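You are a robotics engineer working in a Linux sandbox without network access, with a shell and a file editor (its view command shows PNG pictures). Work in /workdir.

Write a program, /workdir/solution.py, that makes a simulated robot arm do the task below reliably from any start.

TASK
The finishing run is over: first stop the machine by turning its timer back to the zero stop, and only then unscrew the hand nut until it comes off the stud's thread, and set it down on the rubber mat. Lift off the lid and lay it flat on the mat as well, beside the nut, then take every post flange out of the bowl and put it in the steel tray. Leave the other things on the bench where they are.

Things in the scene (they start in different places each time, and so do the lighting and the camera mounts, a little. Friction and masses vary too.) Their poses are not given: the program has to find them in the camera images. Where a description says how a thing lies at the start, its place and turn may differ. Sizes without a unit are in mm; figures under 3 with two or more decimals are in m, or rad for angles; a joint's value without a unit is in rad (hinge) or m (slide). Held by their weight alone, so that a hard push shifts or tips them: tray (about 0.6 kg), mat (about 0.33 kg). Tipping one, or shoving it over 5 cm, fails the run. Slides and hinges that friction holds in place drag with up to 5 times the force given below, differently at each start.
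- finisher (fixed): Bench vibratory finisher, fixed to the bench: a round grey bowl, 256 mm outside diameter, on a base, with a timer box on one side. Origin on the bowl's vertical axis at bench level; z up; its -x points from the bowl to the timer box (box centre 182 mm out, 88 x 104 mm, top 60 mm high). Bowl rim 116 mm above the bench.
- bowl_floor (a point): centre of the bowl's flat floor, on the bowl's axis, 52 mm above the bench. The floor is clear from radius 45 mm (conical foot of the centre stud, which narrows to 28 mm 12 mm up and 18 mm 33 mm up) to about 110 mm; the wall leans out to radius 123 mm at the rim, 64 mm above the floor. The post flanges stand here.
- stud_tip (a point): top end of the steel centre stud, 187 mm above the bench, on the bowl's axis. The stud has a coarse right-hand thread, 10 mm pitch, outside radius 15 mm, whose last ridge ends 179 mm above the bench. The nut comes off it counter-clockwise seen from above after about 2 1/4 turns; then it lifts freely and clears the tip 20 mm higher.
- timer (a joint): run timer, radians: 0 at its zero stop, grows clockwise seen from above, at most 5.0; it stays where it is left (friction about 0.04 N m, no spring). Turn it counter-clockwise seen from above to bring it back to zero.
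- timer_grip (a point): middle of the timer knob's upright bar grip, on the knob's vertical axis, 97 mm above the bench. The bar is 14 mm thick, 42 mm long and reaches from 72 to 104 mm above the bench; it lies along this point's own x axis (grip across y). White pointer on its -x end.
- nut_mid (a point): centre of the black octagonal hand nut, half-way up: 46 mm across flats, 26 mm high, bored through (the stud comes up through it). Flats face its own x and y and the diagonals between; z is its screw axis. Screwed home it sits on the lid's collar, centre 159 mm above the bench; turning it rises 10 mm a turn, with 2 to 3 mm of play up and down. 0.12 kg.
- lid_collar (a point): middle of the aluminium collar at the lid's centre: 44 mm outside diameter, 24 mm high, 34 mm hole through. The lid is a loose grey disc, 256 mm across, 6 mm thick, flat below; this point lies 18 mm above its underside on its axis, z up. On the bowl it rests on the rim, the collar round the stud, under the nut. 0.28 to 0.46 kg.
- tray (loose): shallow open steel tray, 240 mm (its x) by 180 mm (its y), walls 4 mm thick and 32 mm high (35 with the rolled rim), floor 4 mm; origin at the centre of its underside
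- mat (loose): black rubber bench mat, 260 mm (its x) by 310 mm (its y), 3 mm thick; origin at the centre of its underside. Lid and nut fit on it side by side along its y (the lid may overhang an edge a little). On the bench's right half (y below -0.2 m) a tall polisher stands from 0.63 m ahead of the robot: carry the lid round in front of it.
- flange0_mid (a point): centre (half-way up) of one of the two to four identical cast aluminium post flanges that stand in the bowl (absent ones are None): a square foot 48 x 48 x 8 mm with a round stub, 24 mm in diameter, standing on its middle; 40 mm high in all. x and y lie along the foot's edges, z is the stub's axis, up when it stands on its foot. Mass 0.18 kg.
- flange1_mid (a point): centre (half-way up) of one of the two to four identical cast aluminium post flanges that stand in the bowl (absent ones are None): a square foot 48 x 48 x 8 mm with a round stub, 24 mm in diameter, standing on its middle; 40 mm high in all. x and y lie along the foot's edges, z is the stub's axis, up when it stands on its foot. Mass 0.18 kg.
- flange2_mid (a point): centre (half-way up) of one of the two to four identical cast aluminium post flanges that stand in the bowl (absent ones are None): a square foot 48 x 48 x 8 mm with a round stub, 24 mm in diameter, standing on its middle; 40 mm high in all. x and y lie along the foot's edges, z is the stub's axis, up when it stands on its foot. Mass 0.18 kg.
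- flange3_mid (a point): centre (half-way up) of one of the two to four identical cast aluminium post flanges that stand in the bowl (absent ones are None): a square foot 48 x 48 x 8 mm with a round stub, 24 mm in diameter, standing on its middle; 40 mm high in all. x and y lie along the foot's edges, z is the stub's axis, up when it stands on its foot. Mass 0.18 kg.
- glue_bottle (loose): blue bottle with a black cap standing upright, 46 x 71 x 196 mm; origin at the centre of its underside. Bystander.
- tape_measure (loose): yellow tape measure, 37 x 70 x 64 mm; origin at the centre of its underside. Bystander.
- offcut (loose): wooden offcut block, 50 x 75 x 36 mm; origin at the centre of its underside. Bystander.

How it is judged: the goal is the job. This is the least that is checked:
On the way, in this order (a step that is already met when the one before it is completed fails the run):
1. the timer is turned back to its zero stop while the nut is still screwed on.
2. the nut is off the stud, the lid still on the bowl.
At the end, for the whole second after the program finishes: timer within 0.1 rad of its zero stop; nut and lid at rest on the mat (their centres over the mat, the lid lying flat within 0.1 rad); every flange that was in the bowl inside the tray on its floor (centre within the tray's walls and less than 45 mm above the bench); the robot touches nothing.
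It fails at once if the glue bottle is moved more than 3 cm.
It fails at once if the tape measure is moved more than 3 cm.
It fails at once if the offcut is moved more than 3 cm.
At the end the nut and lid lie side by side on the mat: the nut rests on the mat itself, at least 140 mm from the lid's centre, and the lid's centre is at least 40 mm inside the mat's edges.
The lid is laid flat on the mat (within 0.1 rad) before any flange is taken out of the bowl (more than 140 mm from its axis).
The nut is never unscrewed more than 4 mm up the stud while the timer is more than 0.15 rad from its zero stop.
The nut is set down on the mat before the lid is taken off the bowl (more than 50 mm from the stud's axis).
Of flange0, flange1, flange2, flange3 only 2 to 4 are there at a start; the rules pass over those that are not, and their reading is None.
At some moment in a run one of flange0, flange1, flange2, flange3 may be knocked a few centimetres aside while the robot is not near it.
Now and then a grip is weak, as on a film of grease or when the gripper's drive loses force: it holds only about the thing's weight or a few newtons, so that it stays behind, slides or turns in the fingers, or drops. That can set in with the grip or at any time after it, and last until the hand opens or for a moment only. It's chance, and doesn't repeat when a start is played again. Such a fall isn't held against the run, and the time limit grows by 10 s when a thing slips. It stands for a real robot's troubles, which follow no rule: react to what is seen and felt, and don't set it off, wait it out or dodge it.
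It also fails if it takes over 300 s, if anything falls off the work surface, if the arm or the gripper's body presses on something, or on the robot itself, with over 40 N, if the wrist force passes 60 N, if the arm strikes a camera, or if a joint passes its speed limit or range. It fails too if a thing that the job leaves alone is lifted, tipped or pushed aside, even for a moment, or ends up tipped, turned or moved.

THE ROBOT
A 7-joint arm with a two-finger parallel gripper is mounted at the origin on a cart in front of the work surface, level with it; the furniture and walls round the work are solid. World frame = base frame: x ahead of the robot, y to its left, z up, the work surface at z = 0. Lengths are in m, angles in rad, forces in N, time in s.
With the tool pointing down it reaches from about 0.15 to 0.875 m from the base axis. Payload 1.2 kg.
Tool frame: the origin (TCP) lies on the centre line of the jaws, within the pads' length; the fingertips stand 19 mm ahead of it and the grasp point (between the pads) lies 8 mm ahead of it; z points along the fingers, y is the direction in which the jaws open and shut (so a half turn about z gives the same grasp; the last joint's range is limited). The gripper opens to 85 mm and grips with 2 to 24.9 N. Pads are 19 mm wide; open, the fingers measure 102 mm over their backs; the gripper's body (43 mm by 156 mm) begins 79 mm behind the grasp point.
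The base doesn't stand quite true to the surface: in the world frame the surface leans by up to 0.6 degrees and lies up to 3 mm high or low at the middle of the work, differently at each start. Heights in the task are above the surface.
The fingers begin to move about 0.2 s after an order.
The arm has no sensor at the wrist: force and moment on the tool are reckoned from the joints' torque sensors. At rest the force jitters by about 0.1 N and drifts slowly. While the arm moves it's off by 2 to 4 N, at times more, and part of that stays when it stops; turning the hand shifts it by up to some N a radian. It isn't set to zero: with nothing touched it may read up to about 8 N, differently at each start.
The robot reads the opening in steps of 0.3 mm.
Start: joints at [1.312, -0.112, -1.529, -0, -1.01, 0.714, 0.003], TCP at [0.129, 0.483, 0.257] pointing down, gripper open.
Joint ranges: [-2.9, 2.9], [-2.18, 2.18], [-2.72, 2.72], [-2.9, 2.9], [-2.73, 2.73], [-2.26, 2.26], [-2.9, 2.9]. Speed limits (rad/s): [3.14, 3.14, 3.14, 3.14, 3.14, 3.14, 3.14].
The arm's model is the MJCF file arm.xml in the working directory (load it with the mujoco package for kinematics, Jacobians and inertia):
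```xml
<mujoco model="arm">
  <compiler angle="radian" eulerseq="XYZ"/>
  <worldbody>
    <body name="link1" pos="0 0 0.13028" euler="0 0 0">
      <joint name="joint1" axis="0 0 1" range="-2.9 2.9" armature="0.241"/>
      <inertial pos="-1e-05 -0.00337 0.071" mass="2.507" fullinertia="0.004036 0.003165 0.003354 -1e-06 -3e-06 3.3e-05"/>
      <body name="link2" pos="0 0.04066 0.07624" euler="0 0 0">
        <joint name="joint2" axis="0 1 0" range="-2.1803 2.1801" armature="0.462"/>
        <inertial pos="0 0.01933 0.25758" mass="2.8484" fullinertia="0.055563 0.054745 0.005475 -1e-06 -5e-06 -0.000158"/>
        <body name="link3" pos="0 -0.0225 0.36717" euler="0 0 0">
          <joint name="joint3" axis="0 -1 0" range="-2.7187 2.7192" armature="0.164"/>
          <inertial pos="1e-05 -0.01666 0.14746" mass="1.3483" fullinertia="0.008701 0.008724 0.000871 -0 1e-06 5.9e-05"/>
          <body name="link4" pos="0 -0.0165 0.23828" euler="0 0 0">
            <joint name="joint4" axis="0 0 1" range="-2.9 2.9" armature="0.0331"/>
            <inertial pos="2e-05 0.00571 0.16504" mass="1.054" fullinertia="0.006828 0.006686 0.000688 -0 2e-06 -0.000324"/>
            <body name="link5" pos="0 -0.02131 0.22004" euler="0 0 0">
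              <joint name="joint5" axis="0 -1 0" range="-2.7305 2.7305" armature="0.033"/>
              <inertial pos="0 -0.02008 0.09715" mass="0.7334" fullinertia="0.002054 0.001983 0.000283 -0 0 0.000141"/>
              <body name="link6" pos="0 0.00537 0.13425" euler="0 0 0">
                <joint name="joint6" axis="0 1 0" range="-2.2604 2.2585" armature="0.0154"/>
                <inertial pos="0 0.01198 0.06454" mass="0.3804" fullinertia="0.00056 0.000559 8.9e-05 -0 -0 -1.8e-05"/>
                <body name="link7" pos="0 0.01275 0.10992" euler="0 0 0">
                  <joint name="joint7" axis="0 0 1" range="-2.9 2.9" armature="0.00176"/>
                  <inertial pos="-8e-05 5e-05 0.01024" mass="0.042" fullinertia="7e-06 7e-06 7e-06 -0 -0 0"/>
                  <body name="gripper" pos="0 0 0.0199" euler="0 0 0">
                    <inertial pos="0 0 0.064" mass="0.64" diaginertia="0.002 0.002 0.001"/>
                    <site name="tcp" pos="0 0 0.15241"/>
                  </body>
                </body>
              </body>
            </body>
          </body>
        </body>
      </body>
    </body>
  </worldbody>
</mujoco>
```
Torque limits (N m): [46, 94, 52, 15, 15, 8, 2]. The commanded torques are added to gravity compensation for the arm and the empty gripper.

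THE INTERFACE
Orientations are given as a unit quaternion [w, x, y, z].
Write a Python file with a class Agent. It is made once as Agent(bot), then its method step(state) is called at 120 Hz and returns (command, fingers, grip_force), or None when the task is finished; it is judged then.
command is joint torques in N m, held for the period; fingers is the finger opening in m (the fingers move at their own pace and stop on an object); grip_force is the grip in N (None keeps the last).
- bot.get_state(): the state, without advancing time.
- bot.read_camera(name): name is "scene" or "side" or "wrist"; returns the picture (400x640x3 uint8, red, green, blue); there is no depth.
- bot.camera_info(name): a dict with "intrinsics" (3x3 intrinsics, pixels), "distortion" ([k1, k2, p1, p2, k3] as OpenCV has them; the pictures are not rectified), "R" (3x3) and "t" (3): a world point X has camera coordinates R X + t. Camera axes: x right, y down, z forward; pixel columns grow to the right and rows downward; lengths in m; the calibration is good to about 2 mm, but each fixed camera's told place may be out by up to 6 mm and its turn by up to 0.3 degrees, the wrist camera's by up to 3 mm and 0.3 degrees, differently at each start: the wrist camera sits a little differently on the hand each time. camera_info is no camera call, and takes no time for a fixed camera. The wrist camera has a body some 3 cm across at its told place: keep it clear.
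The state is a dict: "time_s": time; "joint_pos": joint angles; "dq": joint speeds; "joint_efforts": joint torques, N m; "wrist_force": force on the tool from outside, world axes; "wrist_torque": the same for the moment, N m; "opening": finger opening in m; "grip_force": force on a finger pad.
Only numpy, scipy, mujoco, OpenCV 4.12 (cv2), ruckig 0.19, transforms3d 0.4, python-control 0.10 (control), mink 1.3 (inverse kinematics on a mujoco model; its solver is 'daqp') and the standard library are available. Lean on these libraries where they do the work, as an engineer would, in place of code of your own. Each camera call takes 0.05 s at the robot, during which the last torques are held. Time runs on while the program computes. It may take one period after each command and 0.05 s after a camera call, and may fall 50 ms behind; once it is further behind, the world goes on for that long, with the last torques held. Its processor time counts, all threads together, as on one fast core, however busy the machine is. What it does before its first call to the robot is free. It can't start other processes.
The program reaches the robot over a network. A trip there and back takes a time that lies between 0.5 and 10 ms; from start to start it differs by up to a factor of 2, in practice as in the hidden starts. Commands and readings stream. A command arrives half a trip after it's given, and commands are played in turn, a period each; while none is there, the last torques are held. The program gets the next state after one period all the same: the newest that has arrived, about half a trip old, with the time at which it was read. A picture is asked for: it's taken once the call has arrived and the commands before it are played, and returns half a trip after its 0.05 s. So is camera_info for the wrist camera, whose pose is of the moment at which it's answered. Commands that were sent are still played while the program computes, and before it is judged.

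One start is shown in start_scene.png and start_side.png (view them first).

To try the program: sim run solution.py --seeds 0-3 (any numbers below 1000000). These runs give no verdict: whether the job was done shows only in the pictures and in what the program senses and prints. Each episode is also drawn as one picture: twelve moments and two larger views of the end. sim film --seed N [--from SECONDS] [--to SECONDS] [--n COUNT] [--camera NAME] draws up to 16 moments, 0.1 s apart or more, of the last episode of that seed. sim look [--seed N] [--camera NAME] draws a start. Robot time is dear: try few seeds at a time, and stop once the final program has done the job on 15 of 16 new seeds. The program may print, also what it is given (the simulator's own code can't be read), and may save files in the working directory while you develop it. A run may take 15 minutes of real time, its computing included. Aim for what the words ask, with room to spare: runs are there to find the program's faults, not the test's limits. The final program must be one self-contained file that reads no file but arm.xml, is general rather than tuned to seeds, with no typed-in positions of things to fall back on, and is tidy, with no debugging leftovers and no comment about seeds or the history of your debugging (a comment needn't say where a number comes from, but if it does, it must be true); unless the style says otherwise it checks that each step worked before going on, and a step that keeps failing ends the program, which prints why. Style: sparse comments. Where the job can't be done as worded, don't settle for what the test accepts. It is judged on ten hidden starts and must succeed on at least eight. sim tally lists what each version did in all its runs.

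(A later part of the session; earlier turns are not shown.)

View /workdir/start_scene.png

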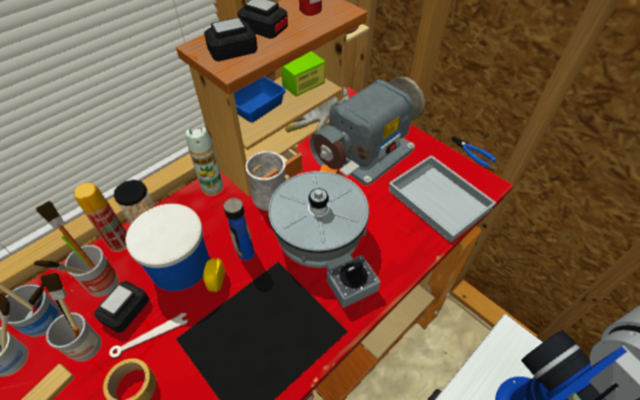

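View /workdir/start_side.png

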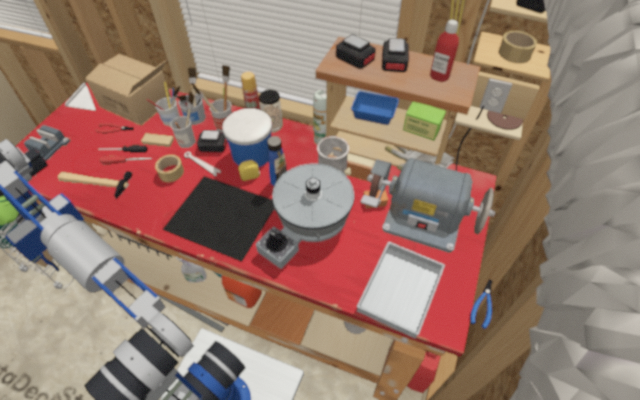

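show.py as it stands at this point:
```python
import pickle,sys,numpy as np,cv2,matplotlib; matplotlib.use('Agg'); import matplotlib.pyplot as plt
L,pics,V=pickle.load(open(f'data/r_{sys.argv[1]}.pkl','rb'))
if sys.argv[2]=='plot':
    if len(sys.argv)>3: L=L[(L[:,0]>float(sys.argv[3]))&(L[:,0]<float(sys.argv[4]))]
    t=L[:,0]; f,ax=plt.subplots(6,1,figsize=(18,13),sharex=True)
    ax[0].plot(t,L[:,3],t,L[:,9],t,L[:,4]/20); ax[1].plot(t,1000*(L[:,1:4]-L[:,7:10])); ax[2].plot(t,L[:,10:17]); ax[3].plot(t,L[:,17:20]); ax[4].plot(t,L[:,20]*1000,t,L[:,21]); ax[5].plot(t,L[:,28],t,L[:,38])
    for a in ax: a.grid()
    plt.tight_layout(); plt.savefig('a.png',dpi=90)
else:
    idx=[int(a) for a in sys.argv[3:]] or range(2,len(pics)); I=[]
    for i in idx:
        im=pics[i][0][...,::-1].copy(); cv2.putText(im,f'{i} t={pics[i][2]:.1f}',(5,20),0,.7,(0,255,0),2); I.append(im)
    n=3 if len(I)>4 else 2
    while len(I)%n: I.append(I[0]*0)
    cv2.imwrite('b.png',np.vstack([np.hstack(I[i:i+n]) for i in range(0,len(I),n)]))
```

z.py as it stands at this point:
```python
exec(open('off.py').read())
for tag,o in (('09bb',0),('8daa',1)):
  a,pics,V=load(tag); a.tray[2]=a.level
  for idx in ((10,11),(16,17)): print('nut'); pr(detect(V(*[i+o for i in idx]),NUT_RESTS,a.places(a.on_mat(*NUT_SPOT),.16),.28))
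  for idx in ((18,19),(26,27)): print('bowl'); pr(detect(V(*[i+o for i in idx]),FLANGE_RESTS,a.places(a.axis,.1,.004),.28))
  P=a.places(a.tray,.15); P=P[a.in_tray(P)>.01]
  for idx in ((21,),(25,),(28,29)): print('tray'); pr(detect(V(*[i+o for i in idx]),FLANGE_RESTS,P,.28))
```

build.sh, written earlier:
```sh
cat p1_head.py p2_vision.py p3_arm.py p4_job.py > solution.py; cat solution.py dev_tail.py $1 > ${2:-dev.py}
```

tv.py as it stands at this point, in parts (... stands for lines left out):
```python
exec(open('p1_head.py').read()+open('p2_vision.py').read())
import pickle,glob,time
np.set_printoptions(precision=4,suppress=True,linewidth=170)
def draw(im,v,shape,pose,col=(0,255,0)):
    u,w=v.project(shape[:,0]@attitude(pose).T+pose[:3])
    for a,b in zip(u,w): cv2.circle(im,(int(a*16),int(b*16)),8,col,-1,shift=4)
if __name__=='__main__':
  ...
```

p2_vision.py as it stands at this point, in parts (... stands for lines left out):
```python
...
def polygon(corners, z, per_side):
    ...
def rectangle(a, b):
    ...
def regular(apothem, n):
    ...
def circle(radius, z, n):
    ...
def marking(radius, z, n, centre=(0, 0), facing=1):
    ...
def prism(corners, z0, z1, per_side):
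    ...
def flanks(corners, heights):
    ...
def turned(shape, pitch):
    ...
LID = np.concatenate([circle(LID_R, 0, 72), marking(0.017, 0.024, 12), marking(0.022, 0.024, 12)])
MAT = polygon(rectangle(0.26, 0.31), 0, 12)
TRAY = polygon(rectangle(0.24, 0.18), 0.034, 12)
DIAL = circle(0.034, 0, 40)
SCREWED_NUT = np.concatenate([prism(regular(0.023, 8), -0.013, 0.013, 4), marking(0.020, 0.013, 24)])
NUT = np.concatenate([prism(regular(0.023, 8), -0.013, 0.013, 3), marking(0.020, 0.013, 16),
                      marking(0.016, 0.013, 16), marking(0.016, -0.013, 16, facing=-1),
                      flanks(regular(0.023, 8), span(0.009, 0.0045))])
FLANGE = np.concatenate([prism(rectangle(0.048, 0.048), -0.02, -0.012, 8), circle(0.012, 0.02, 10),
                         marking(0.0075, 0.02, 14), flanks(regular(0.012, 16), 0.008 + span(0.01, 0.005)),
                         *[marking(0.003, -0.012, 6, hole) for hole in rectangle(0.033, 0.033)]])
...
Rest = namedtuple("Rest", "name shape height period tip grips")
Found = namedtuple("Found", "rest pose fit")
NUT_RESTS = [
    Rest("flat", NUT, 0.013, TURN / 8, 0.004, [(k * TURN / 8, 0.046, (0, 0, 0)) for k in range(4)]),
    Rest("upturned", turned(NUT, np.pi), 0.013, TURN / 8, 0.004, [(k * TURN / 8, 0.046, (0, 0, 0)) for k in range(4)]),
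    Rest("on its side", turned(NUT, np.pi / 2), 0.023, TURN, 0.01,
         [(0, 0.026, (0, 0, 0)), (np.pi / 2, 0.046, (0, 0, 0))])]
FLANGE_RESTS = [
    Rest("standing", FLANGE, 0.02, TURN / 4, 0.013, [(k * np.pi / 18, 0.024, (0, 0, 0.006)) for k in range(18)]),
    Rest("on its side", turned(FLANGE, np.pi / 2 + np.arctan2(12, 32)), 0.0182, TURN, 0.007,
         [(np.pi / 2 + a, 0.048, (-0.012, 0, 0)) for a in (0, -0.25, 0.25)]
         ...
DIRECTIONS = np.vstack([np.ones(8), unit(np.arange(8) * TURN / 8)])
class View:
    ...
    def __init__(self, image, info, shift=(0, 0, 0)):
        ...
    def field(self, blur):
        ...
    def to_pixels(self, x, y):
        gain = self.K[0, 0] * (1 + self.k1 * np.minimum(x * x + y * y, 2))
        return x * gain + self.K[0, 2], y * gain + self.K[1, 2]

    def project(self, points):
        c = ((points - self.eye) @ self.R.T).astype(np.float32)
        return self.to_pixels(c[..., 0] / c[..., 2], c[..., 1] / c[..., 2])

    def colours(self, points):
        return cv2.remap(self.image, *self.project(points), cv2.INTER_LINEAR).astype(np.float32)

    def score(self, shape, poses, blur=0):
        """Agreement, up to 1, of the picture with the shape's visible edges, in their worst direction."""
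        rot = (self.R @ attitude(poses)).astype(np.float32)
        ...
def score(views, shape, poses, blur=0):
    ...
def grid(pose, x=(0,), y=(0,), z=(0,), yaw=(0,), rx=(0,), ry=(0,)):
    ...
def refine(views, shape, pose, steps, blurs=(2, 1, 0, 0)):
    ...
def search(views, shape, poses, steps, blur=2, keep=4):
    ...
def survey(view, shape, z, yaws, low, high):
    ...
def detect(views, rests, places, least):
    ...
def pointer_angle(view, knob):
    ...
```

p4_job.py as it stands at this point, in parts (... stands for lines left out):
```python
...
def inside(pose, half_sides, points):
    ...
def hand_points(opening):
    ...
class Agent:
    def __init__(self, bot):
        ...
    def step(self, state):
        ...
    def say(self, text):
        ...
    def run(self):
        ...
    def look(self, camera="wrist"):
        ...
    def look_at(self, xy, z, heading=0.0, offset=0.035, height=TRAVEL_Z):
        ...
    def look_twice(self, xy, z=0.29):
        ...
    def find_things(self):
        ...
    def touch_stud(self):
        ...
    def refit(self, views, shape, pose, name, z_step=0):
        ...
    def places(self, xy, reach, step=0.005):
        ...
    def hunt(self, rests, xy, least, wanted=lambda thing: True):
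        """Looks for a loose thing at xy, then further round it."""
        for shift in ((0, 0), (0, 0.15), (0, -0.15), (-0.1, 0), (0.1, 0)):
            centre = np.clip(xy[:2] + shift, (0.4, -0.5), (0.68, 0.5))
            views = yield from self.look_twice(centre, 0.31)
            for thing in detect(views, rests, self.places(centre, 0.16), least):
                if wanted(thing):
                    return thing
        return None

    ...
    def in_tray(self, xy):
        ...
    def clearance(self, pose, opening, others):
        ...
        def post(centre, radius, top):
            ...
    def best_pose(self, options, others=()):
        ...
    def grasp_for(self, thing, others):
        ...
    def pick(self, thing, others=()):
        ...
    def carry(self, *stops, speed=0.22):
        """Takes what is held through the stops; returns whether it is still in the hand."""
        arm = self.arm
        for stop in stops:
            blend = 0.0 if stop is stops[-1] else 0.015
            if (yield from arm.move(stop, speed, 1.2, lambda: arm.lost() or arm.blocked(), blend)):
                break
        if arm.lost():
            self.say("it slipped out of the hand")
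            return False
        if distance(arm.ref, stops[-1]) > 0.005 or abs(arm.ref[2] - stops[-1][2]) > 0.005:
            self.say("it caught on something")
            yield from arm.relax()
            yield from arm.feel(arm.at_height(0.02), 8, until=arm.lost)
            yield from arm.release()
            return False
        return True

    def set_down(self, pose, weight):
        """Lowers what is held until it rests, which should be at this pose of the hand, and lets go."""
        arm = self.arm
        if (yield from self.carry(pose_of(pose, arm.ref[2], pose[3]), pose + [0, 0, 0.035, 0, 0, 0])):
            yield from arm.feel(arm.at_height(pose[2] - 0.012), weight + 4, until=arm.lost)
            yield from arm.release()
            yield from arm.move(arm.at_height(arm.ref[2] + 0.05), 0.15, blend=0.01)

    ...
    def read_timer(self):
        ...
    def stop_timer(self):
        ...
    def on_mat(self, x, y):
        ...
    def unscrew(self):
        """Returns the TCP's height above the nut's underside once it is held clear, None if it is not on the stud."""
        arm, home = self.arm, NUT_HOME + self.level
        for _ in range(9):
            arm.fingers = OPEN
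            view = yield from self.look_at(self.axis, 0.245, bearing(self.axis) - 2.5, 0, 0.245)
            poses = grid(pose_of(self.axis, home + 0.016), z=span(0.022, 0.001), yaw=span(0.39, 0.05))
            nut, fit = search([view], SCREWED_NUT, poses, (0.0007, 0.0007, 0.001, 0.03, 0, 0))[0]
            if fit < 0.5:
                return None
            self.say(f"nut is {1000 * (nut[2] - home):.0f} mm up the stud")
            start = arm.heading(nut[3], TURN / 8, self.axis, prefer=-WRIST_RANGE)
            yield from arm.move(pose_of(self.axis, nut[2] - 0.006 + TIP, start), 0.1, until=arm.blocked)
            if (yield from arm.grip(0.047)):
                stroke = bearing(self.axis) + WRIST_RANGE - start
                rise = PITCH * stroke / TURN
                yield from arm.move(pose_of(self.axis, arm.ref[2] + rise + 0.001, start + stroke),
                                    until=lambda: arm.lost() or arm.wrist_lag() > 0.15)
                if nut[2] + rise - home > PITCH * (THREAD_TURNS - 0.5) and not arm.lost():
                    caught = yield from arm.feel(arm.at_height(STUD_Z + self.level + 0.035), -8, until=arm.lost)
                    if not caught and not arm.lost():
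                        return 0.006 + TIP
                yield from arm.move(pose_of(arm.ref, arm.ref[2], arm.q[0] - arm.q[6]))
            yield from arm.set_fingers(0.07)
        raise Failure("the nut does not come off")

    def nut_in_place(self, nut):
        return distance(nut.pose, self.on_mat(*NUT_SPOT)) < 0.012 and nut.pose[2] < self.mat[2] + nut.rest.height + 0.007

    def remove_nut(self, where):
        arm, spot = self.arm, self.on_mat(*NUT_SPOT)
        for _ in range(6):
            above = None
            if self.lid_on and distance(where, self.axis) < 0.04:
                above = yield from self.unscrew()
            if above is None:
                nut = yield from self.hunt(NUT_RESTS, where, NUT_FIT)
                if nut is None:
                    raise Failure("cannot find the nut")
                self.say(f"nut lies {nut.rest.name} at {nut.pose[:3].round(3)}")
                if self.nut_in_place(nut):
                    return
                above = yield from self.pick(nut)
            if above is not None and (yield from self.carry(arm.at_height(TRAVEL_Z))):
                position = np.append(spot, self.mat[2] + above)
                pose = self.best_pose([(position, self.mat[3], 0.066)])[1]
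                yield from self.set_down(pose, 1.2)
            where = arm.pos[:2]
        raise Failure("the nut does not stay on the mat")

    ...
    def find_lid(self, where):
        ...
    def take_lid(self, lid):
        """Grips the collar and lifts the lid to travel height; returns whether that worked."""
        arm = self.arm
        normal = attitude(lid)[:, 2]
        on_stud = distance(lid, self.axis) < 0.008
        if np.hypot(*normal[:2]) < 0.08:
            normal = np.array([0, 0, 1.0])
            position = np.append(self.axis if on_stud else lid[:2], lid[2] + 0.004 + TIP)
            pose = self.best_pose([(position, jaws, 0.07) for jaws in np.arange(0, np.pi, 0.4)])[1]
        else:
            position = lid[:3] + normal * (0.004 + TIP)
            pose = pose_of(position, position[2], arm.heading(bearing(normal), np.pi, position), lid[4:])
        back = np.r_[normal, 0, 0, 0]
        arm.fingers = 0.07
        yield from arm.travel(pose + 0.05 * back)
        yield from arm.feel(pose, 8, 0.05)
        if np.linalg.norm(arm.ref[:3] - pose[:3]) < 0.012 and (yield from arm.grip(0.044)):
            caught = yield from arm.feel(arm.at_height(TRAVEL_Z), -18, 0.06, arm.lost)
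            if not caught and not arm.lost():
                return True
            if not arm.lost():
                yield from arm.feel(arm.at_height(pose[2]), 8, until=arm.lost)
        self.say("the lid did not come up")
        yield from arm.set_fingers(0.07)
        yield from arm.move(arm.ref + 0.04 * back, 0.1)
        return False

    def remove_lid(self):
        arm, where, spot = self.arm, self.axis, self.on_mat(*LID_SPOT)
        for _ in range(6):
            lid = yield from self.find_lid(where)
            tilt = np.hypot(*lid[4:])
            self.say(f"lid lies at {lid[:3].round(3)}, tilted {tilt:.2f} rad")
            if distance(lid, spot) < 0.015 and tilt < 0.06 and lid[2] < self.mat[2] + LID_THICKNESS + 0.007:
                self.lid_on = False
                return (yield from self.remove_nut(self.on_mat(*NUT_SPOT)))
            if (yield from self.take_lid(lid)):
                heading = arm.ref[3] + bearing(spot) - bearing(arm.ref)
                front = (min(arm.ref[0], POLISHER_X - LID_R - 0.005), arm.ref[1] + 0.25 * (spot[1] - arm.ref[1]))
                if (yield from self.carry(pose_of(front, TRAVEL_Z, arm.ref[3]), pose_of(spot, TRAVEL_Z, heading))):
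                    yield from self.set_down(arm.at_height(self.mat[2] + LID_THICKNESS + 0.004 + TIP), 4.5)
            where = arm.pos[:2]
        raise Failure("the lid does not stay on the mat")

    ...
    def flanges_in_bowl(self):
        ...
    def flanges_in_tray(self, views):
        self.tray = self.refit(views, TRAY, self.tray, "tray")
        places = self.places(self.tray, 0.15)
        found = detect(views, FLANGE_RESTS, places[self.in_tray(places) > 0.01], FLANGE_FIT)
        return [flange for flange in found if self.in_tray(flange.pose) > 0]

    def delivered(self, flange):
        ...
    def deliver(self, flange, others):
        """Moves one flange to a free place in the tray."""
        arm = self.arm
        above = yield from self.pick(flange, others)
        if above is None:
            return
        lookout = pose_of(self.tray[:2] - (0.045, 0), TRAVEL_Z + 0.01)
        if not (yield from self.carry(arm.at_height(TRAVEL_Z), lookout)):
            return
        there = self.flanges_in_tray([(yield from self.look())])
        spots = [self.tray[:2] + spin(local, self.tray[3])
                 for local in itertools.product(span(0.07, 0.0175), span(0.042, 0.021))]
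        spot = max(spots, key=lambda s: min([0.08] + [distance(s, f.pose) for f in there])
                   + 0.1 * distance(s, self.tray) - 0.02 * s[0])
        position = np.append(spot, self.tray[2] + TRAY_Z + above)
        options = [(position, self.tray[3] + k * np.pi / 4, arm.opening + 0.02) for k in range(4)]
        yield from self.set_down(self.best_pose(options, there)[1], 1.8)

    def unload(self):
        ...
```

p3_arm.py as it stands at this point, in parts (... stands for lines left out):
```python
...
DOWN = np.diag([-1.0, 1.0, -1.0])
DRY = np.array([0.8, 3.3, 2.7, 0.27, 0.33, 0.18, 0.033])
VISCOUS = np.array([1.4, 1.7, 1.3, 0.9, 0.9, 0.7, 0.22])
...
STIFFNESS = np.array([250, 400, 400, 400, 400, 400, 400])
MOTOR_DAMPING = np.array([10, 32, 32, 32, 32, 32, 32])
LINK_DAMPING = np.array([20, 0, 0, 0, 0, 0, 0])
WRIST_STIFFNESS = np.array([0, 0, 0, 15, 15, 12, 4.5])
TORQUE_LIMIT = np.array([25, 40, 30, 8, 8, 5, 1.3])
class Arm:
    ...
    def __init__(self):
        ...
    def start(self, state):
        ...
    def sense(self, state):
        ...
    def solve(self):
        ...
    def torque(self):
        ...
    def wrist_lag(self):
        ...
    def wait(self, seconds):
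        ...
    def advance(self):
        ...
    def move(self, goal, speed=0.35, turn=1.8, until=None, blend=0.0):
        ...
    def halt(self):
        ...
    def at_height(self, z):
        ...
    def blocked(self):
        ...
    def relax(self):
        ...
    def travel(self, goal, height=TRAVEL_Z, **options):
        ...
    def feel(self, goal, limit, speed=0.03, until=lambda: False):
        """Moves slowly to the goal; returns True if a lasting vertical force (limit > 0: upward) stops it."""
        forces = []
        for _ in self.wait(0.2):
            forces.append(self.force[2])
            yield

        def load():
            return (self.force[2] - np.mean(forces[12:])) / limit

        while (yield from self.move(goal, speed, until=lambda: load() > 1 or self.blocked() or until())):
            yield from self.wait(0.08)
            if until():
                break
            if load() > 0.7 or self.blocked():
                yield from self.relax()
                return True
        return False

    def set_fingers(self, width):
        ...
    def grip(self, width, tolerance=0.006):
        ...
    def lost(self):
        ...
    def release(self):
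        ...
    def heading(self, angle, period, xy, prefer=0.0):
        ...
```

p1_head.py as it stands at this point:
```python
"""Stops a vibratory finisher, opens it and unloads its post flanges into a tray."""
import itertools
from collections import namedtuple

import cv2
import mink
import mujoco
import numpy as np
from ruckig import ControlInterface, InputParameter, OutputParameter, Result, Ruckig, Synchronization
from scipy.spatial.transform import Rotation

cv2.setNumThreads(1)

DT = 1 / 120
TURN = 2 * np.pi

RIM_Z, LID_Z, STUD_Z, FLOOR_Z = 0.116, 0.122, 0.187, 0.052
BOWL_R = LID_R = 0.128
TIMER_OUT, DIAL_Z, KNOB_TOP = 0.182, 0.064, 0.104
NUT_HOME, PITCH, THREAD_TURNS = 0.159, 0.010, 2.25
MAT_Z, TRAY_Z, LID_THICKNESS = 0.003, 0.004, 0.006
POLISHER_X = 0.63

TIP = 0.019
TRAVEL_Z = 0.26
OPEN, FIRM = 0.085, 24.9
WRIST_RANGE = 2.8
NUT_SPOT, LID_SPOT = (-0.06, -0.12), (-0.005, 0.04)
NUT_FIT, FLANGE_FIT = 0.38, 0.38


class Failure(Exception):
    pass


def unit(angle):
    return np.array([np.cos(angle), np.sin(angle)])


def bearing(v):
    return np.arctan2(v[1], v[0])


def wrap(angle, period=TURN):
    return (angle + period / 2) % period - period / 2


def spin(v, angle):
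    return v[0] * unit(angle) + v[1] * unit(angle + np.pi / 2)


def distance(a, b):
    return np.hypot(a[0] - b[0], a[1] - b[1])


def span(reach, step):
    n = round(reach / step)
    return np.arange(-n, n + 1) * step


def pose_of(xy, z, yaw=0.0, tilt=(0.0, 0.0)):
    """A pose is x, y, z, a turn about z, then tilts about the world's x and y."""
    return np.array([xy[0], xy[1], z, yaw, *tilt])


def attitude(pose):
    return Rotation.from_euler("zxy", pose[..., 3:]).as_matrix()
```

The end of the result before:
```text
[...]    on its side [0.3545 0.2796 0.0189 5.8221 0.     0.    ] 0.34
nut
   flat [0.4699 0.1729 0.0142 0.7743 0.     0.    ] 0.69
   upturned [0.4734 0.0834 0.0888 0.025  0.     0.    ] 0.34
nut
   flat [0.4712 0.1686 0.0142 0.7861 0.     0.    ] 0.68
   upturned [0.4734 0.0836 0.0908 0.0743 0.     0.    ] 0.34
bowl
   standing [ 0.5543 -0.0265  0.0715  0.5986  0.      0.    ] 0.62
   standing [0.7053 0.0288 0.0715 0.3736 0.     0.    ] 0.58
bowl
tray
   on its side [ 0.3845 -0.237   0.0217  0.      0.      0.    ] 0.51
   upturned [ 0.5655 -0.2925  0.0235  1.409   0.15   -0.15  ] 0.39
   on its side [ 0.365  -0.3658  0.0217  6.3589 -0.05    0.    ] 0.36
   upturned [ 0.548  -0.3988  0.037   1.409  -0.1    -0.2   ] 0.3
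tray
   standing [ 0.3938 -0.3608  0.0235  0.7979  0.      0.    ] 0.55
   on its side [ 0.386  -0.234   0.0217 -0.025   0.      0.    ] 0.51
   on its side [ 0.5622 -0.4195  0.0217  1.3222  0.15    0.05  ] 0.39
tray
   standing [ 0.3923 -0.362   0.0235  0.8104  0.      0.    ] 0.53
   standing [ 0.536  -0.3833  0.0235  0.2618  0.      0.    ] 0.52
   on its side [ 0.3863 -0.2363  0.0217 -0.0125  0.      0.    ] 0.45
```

```bash
cd /workdir; python - <<'E'
s=open('p2_vision.py').read()
s=s.replace('''    def colours(self''','''    def ignore_tray(self, tray):
        """Blanks the edges of the tray's walls, whose corners look like a flange's."""
        rim, floor = (np.c_[rectangle(*size), np.full(4, z)] @ attitude(tray).T + tray[:3]
                      for size, z in (((0.244, 0.184), 0.034), ((0.232, 0.172), TRAY_Z)))
        for i in range(4):
            wall = np.int32(np.transpose(self.project(np.array([rim[i - 1], rim[i], floor[i], floor[i - 1]]))))
            cv2.fillPoly(self.fields[0], [wall], (0, 0))
            cv2.polylines(self.fields[0], [wall], True, (0, 0), 5)
        self.fields = {0: self.fields[0]}

    def colours(self''')
open('p2_vision.py','w').write(s)
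s=open('p4_job.py').read()
s=s.replace('''        places = self.places(self.tray, 0.15)
''','''        for view in views:
            view.ignore_tray(self.tray)
        places = self.places(self.tray, 0.15)
''')
s=s.replace('''            for thing in detect(views, rests, self''','''            for view in views:
                view.ignore_tray(self.tray)
            for thing in detect(views, rests, self''')
open('p4_job.py','w').write(s)
E
cat > inj_base.py <<'E'
# DROPS: {phase: [(nth grip in that phase, condition distance from the pick), ...]}
_st = dict(t=None, p=None, done=set(), n={}, was=False)
def inject(s, r):
    a = s.arm
    g = s.job
    name = getattr(g.gi_yieldfrom, '__name__', '')
    held = a.fingers == 0 and a.squeeze > 10
    if held and not _st['was']: _st['p'] = a.pos.copy()
    _st['was'] = held
    if _st['t'] is not None and a.time < _st['t'] + 0.3: return r[0], _st['w'], r[2]
    todo = [d for i, d in enumerate(DROPS) if i not in _st['done'] and d[0] == name]
    if held and todo:
        d = todo[0]; dist = distance(a.pos, _st['p']) if d[1] == 'xy' else a.pos[2] - _st['p'][2]
        if dist > d[2] and a.time > (_st['t'] or 0) + 3:
            _st['done'].add(DROPS.index(d)); _st['t'] = a.time; _st['w'] = a.opening + 0.012
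            print('    INJECT', round(a.time, 1), d, a.pos)
    return r
E
mk(){ (echo "DROPS=$2"; cat inj_base.py) > /tmp/inj.py; sh build.sh /tmp/inj.py $1; }
mk inj1.py "[('remove_nut','xy',.04),('remove_lid','xy',.10),('unload','z',.12),('unload','xy',.13)]"
mk inj2.py "[('remove_nut','xy',.17),('remove_lid','xy',.2),('unload','xy',.03),('unload','xy',.24)]"
sim run inj1.py --seeds 1 > o1 & sim run inj2.py --seeds 2 > o2; wait; cat o1 o2
```

```text
seed 1: ran (81.01 s, 4.29 s of it while the program computed)
  peaks (forces smoothed over 0.04 s; joint_speed as a share of its limit): {'wrist_N': 8.8, 'joint_speed': 0.67}
  printed:
    tag 9b5e
        level 2.2746303741466578e-05 [ 0.0052 -0.0019  0.0025]
      13.5 s  timer reads 1.40 rad
      21.6 s  timer reads 0.01 rad
      24.4 s  nut is -2 mm up the stud
      34.2 s  nut is 4 mm up the stud
      43.9 s  nut is 14 mm up the stud
      54.3 s  nut is 22 mm up the stud
        INJECT 61.0 ('remove_nut', 'xy', 0.04) [0.5888 0.0663 0.2608]
      62.1 s  it slipped out of the hand
          det 2 []
          det 2 []
          det 2 []
          det 2 []
          det 2 []
      77.5 s  stopped: cannot find the nut
seed 1 drawn, picture: /workdir/pics/film_21_1.png
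1 run
seed 2: ran (94.08 s, 5.17 s of it while the program computed)
  peaks (forces smoothed over 0.04 s; joint_speed as a share of its limit): {'wrist_N': 9.44, 'joint_speed': 0.66}
  printed:
    tag 0c0c
        level -0.00024718441410584435 [0.0053 0.0021 0.0025]
      13.1 s  timer reads 3.81 rad
      24.0 s  timer reads -0.01 rad
      26.4 s  nut is -4 mm up the stud
      36.1 s  nut is 4 mm up the stud
      45.9 s  nut is 12 mm up the stud
      56.2 s  nut is 28 mm up the stud
      65.7 s  nut is 26 mm up the stud
        INJECT 72.8 ('remove_nut', 'xy', 0.17) [0.5089 0.1469 0.2601]
      73.8 s  it slipped out of the hand
          det 2 []
          det 2 []
          det 2 []
          det 2 []
          det 2 []
      90.5 s  stopped: cannot find the nut
seed 2 drawn, picture: /workdir/pics/film_22_2.png
1 run
```

```bash
cd /workdir; python show.py 9b5e pics 10 11 12 13 14 15; mv b.png c.png; python show.py 0c0c pics 9 10 11 12 13 14 ; python show.py 0c0c plot 45 76
```

View /workdir/c.png

View /workdir/b.png

View /workdir/a.png

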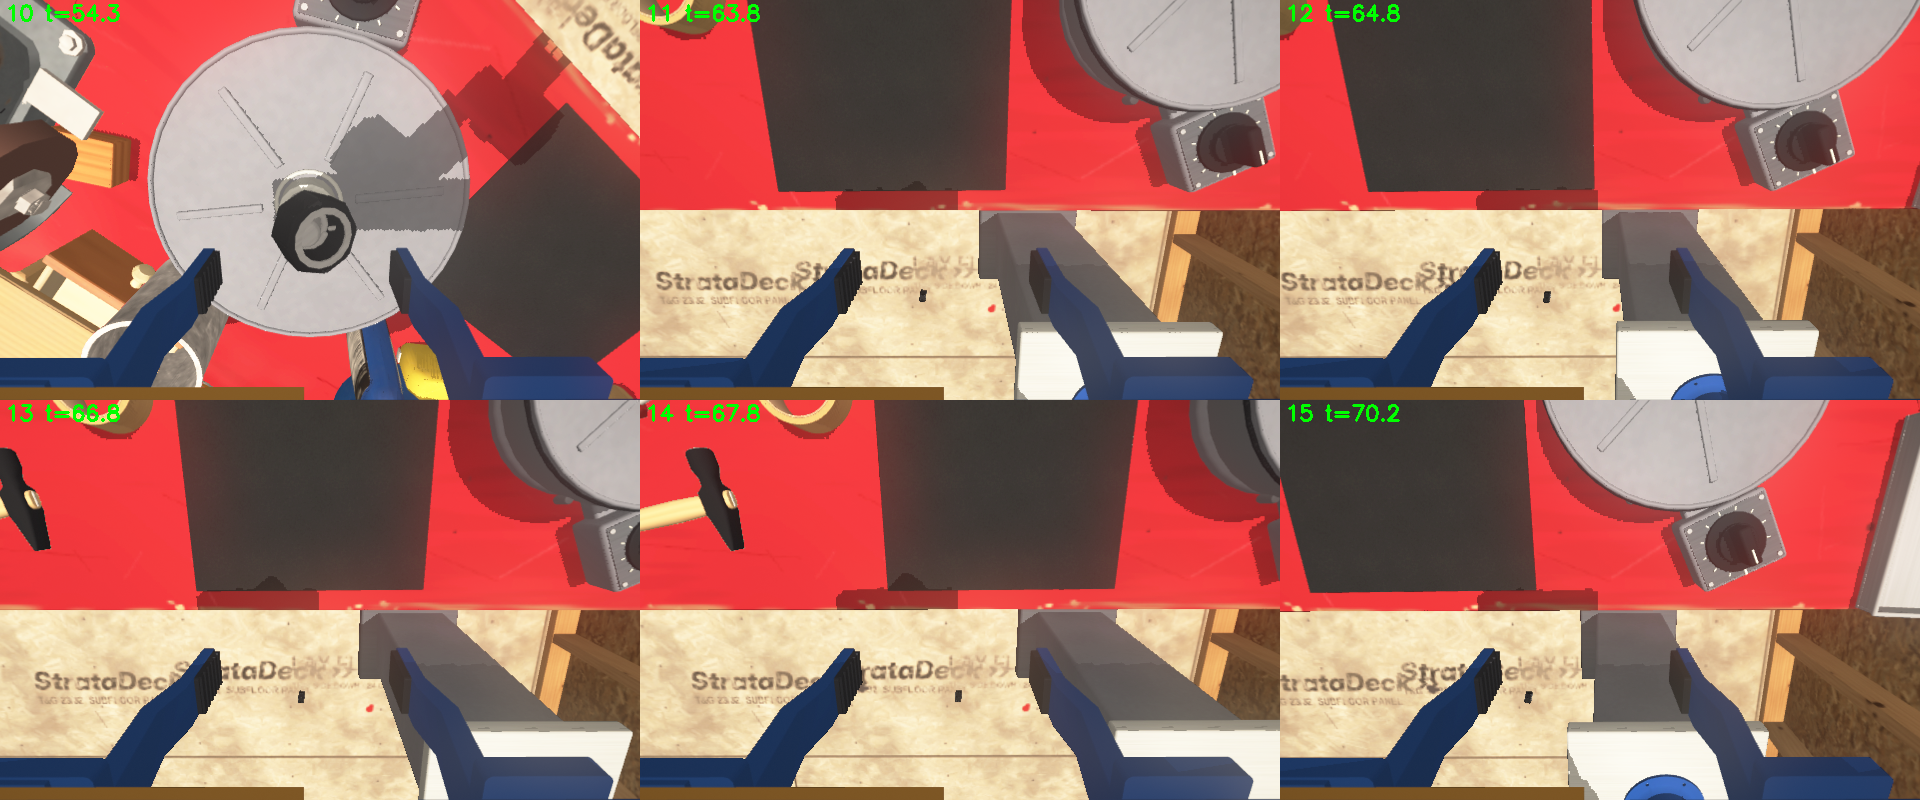

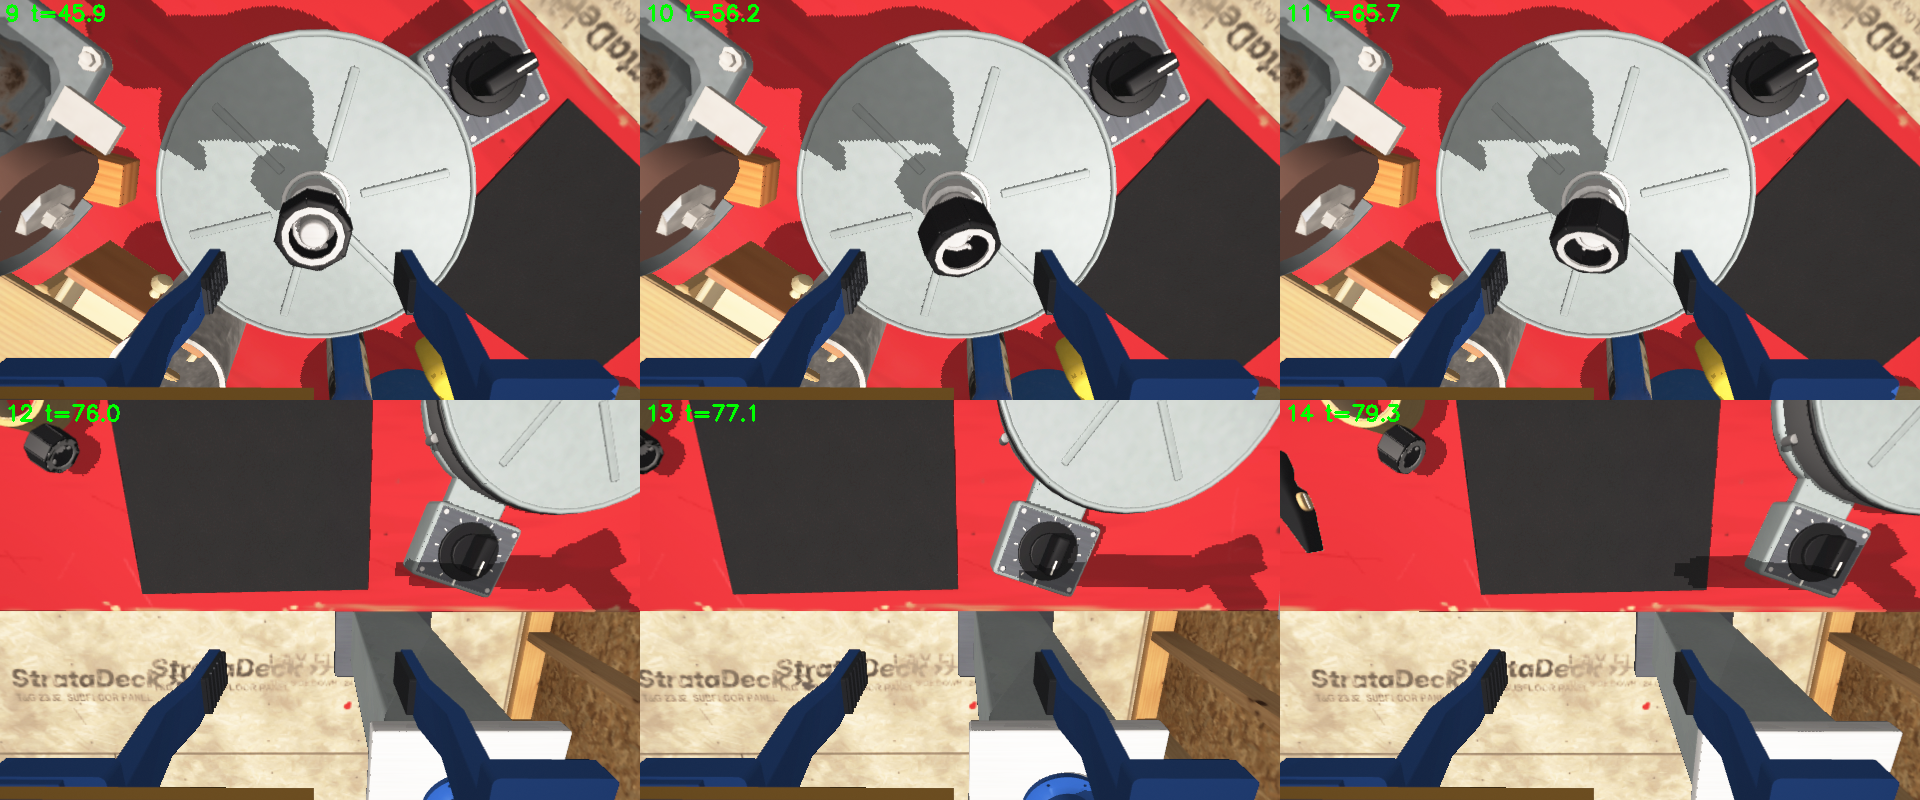

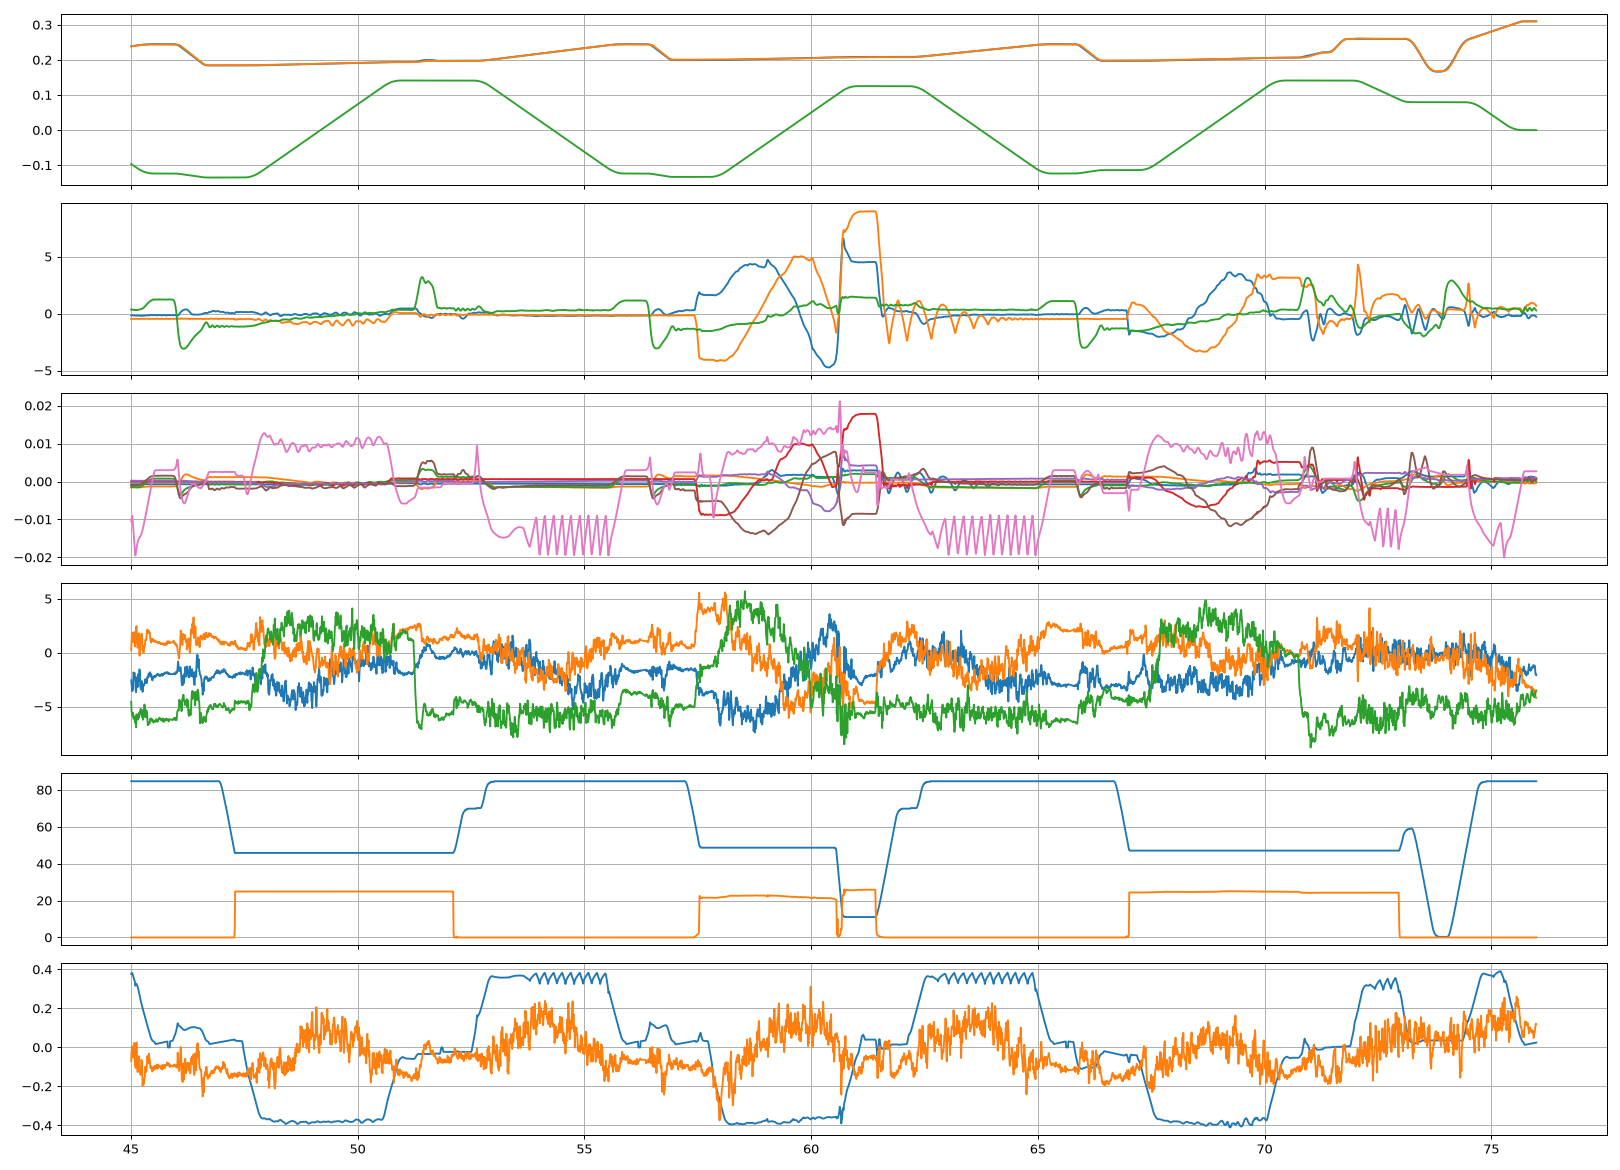

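```bash
cd /workdir; python - <<'E'
s=open('p3_arm.py').read()
a=s.index("    def feel"); b=s.index("        while (yield from self.move(goal, speed, until=lambda: load()")
s=s[:a]+'''    def weigh(self):
        """The vertical force at rest."""
        yield from self.wait(0.1)
        return np.mean([self.force[2] for _ in self.wait(0)])

'''*0+'''    def weigh(self):
        """The vertical force at rest."""
        forces = []
        for _ in self.wait(0.2):
            forces.append(self.force[2])
            yield
        return np.mean(forces[12:])

    def feel(self, goal, limit, speed=0.03, until=lambda: False, rest=None):
        """Moves slowly to the goal; returns True if a lasting vertical force (limit > 0: upward) stops it."""
        if rest is None:
            rest = yield from self.weigh()

        def load():
            return (self.force[2] - rest) / limit

'''+s[b:]
open('p3_arm.py','w').write(s)

s=open('p4_job.py').read()
a=s.index("            start = arm.heading(nut[3]"); b=s.index("    def nut_in_place")
s=s[:a]+'''            start = arm.heading(nut[3], TURN / 8, self.axis, prefer=-WRIST_RANGE)
            risen = min(nut[2] - home, PITCH * THREAD_TURNS)
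            yield from arm.move(pose_of(self.axis, home + risen - 0.006 + TIP, start), 0.1, until=arm.blocked)
            rest = yield from arm.weigh()
            if (yield from arm.grip(0.047)):
                yield from arm.relax()
                if (yield from self.lift_nut(risen, rest)):
                    return 0.006 + TIP
                stroke = bearing(self.axis) + WRIST_RANGE - start
                rise = PITCH * stroke / TURN
                yield from arm.move(pose_of(self.axis, arm.ref[2] + rise + 0.001, start + stroke),
                                    until=lambda: arm.lost() or arm.wrist_lag() > 0.15)
                if (yield from self.lift_nut(risen + rise, rest)):
                    return 0.006 + TIP
                yield from arm.move(pose_of(arm.ref, arm.ref[2], arm.q[0] - arm.q[6]))
            yield from arm.set_fingers(0.07)
        raise Failure("the nut does not come off")

    def lift_nut(self, risen, rest):
        """Near the thread's end, tries a gentle pull; returns whether the nut came clear of the stud."""
        arm = self.arm
        if arm.lost() or risen < PITCH * (THREAD_TURNS - 0.55):
            return False
        caught = yield from arm.feel(arm.at_height(STUD_Z + self.level + 0.043), -9, 0.04, arm.lost, rest)
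        return not caught and not arm.lost()

'''+s[b:]
a=s.index("            if above is not None and (yield from self.carry(arm.at"); b=s.index("            where = arm.pos[:2]\n        raise Failure(\"the nut does not stay")
s=s[:a]+'''            if above is not None:
                position = np.append(spot, self.mat[2] + above)
                pose = self.best_pose([(position, jaws, 0.066) for jaws in np.arange(0, np.pi, 0.3)])[1]
                if (yield from self.carry(*self.low_route(pose, above), speed=0.15)):
                    yield from self.set_down(pose, 1.2)
'''+s[b:]
s=s.replace('''    def set_down(''','''    def low_route(self, goal, above):
        """Stops that take a small thing over the finisher to the goal, no higher than it needs to go."""
        here = self.arm.ref
        line = np.linspace(here[:2], goal[:2], 60)
        radius = np.hypot(*(line - self.axis).T)
        low, high = (self.level + top + above + 0.025 for top in (LID_Z, STUD_Z))
        if radius.min() > 0.062:
            return [self.arm.at_height(low), pose_of(goal, low, goal[3])]
        beyond = min(np.flatnonzero(radius <= 0.062)[-1] + 1, 59)
        stops = [self.arm.at_height(high), pose_of(line[beyond], high, here[3]),
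                 pose_of(line[min(beyond + 4, 59)], low, here[3]), pose_of(goal, low, goal[3])]
        return stops[1:] if here[2] > high - 0.015 else stops

    def set_down(''')
s=s.replace('''        lookout = pose_of(self.tray[:2] - (0.045, 0), TRAVEL_Z + 0.01)
        if not (yield from self.carry(arm.at_height(TRAVEL_Z), lookout)):
            return
''','''        route = self.low_route(pose_of(self.tray[:2] - (0.045, 0), 0), above)
        route[-1][2] = 0.215
        if not (yield from self.carry(*route)):
            return
''')
s=s.replace('''arm.move(stop, speed, 1.2,''','''arm.move(stop, speed, 1.5,''')
a=s.index("        for shift in ((0, 0), (0, 0.15)"); b=s.index("            for view in views:\n                view.ignore_tray(self.tray)\n            for thing")
s=s[:a]+'''        sites = [np.array(site) for site in itertools.product((0.46, 0.66), np.arange(-0.44, 0.7, 0.22))
                 if np.hypot(*site) < 0.82]
        for centre in [xy[:2]] + sorted(sites, key=lambda site: distance(site, xy)):
            views = yield from self.look_twice(centre, 0.3)
'''+s[b:]
s=s.replace("self.places(centre, 0.16)","self.places(centre, 0.17)")
s=s.replace("arm.feel(arm.at_height(TRAVEL_Z), -18, 0.06, arm.lost)","arm.feel(arm.at_height(LID_CARRY_Z), -18, 0.06, arm.lost, rest)")
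s=s.replace('''        if np.linalg.norm(arm.ref[:3] - pose[:3]) < 0.012 and''','''        rest = yield from arm.weigh()
        if np.linalg.norm(arm.ref[:3] - pose[:3]) < 0.012 and''')
s=s.replace("self.carry(pose_of(front, TRAVEL_Z, arm.ref[3]), pose_of(spot, TRAVEL_Z, heading))","self.carry(pose_of(front, LID_CARRY_Z, arm.ref[3]), pose_of(spot, LID_CARRY_Z, heading))")
open('p4_job.py','w').write(s)
s=open('p1_head.py').read().replace("TRAVEL_Z = 0.26","TRAVEL_Z, LID_CARRY_Z = 0.26, 0.245"); open('p1_head.py','w').write(s)
E
sh build.sh; cat > z.py <<'E'
exec(open('off.py').read())
a,pics,V=load('0c0c'); a.lid_on=True
for idx in ((14,15),(14,),(15,)): print('nut'); pr(detect(V(*idx),NUT_RESTS,a.places(np.array([.55,.55]),.1),.2))
E
python z.py
mk(){ (echo "DROPS=$2"; cat inj_base.py) > /tmp/inj.py; sh build.sh /tmp/inj.py $1; }
mk inj1.py "[('remove_nut','xy',.05),('remove_lid','xy',.08),('unload','z',.07),('unload','xy',.11)]"
mk inj2.py "[('remove_nut','xy',.17),('remove_lid','xy',.2),('unload','xy',.01),('unload','xy',.22)]"
sim run inj1.py --seeds 1 > o1 & sim run inj2.py --seeds 2 > o2; wait; cat o1 o2
```

```text
nut
   on its side [0.5588 0.5548 0.0258 0.9222 0.     0.    ] 0.61
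   on its side [ 0.6048  0.6012  0.0258  3.1923  0.2    -0.2   ] 0.28
   on its side [0.5707 0.5958 0.0403 2.718  0.     0.    ] 0.27
nut
   on its side [0.559  0.5575 0.0258 0.9597 0.     0.    ] 0.63
   on its side [0.574  0.6045 0.0258 2.718  0.     0.    ] 0.32
   flat [ 0.6068  0.5888  0.0158 -0.0132  0.      0.    ] 0.24
   flat [0.5485 0.5193 0.0268 0.8486 0.     0.    ] 0.2
nut
   on its side [0.558  0.5525 0.0258 0.9222 0.     0.    ] 0.62
   upturned [ 0.6105  0.58    0.0158  0.3236  0.35   -0.15  ] 0.27
   on its side [ 0.5925  0.5055  0.0272  1.1326  0.25   -0.1   ] 0.21
seed 1: ran (94.12 s, 6.27 s of it while the program computed)
  peaks (forces smoothed over 0.04 s; joint_speed as a share of its limit): {'wrist_N': 9.12, 'joint_speed': 0.67}
  printed:
    tag 9b5e
        level 3.141550460436515e-05 [ 0.0054 -0.002   0.0028]
      13.5 s  timer reads 1.40 rad
      21.5 s  timer reads 0.00 rad
      24.4 s  nut is -3 mm up the stud
      34.6 s  nut is 4 mm up the stud
      44.8 s  nut is 14 mm up the stud
        INJECT 51.6 ('remove_nut', 'xy', 0.05) [0.5844 0.0715 0.2359]
      52.8 s  it slipped out of the hand
          det 2 [('flat', 0.8, 0.135)]
      56.5 s  nut lies flat at [0.577 0.099 0.135]
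        pick flat [ 0.5774  0.0994  0.135  -0.2125  0.      0.    ] 0.8 gap 0.0262
        held 0.04582 24.87486094236374 0.023000000000000007
          det 2 [('flat', 0.66, 0.018)]
      70.4 s  nut lies flat at [0.454 0.232 0.018]
      73.6 s  lid lies at [0.619 0.031 0.124], tilted 0.01 rad
        INJECT 79.5 ('remove_lid', 'xy', 0.08) [0.5517 0.082  0.245 ]
      80.5 s  it slipped out of the hand
      90.2 s  stopped: cannot find the lid
seed 1 drawn, picture: /workdir/pics/film_24_1.png
1 run
seed 2: ran (190.82 s, 13.55 s of it while the program computed)
  peaks (forces smoothed over 0.04 s; joint_speed as a share of its limit): {'wrist_N': 8.49, 'joint_speed': 0.65}
  printed:
    tag 0c0c
        level -0.00024718441410584435 [0.0053 0.0021 0.0025]
      13.1 s  timer reads 3.81 rad
      24.0 s  timer reads -0.01 rad
      26.4 s  nut is -4 mm up the stud
      36.4 s  nut is 3 mm up the stud
      46.5 s  nut is 12 mm up the stud
        INJECT 54.6 ('remove_nut', 'xy', 0.17) [0.5085 0.1483 0.1718]
      55.6 s  it slipped out of the hand
          det 2 [('flat', 0.76, 0.017)]
      58.8 s  nut lies flat at [0.377 0.172 0.017]
        pick flat [0.3767 0.1721 0.0173 0.1375 0.     0.    ] 0.76 gap 0.0189
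        held 0.046135999999999996 24.683097133222418 0.023
          det 2 [('flat', 0.71, 0.025)]
      73.3 s  nut lies flat at [0.456 0.219 0.025]
        pick flat [0.4561 0.2191 0.0245 0.8486 0.     0.    ] 0.71 gap 0.0426
        held 0.0474 24.32487370173476 0.023000000000000007
          det 2 [('flat', 0.69, 0.017)]
      87.3 s  nut lies flat at [0.453 0.216 0.017]
      90.8 s  lid lies at [0.618 0.019 0.123], tilted 0.01 rad
        INJECT 97.4 ('remove_lid', 'xy', 0.2) [0.4981 0.1783 0.243 ]
      98.5 s  it slipped out of the hand
     100.6 s  lid lies at [0.522 0.286 0.026], tilted 0.13 rad
     116.5 s  lid lies at [0.506 0.376 0.011], tilted 0.01 rad
          det 2 [('flat', 0.71, 0.017)]
     118.9 s  nut lies flat at [0.459 0.213 0.017]
          det 2 [('stan', 0.67, 0.072), ('stan', 0.67, 0.072)]
     122.3 s  2 of 2 flanges in the bowl
        pick standing [ 0.5477 -0.0153  0.0718  0.2743  0.      0.    ] 0.67 gap 0.0163
        held 0.023384 24.897797405719757 0.032000000000000015
        INJECT 130.0 ('unload', 'xy', 0.01) [ 0.5389 -0.0251  0.179 ]
     131.1 s  it slipped out of the hand
          det 2 [('stan', 0.67, 0.072)]
     134.2 s  1 of 2 flanges in the bowl
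        pick standing [ 0.6462 -0.0443  0.0718  0.2868  0.      0.    ] 0.67 gap 0.0077
        held 0.023384 24.898180961608887 0.032000000000000015
        INJECT 141.8 ('unload', 'xy', 0.22) [ 0.5091 -0.2171  0.1993]
     142.5 s  it slipped out of the hand
          det 2 []
     145.6 s  0 of 2 flanges in the bowl
          det 2 [('on i', 0.48, 0.022)]
     149.0 s  1 of 2 flanges in the tray
          det 2 [('on i', 0.67, 0.021)]
     151.9 s  a flange lies on its side at [ 0.507 -0.119  0.021]
        pick on its side [ 0.5069 -0.1191  0.021   0.4361  0.      0.    ] 0.67 gap 0.017
        held 0.047715999999999995 24.894227385520935 0.025999999999999992
          det 1 [('on i', 0.56, 0.022)]
          det 2 []
     169.1 s  0 of 2 flanges in the bowl
          det 2 []
     172.6 s  0 of 2 flanges in the tray
          det 2 [('on i', 0.45, 0.022), ('uptu', 0.39, 0.023)]
     175.7 s  a flange lies upturned at [ 0.347 -0.173  0.023]
        pick upturned [ 0.3466 -0.1731  0.0228  0.0118  0.      0.    ] 0.39 gap 0.0572
     178.5 s  it is not where it was
        held 0.084688 0.0 None
          det 2 []
     181.4 s  0 of 2 flanges in the bowl
          det 2 [('on i', 0.48, 0.022), ('on i', 0.42, 0.022)]
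     184.9 s  2 of 2 flanges in the tray
     188.5 s  timer reads -0.01 rad
     188.5 s  done
seed 2 drawn, picture: /workdir/pics/film_23_2.png
1 run
```

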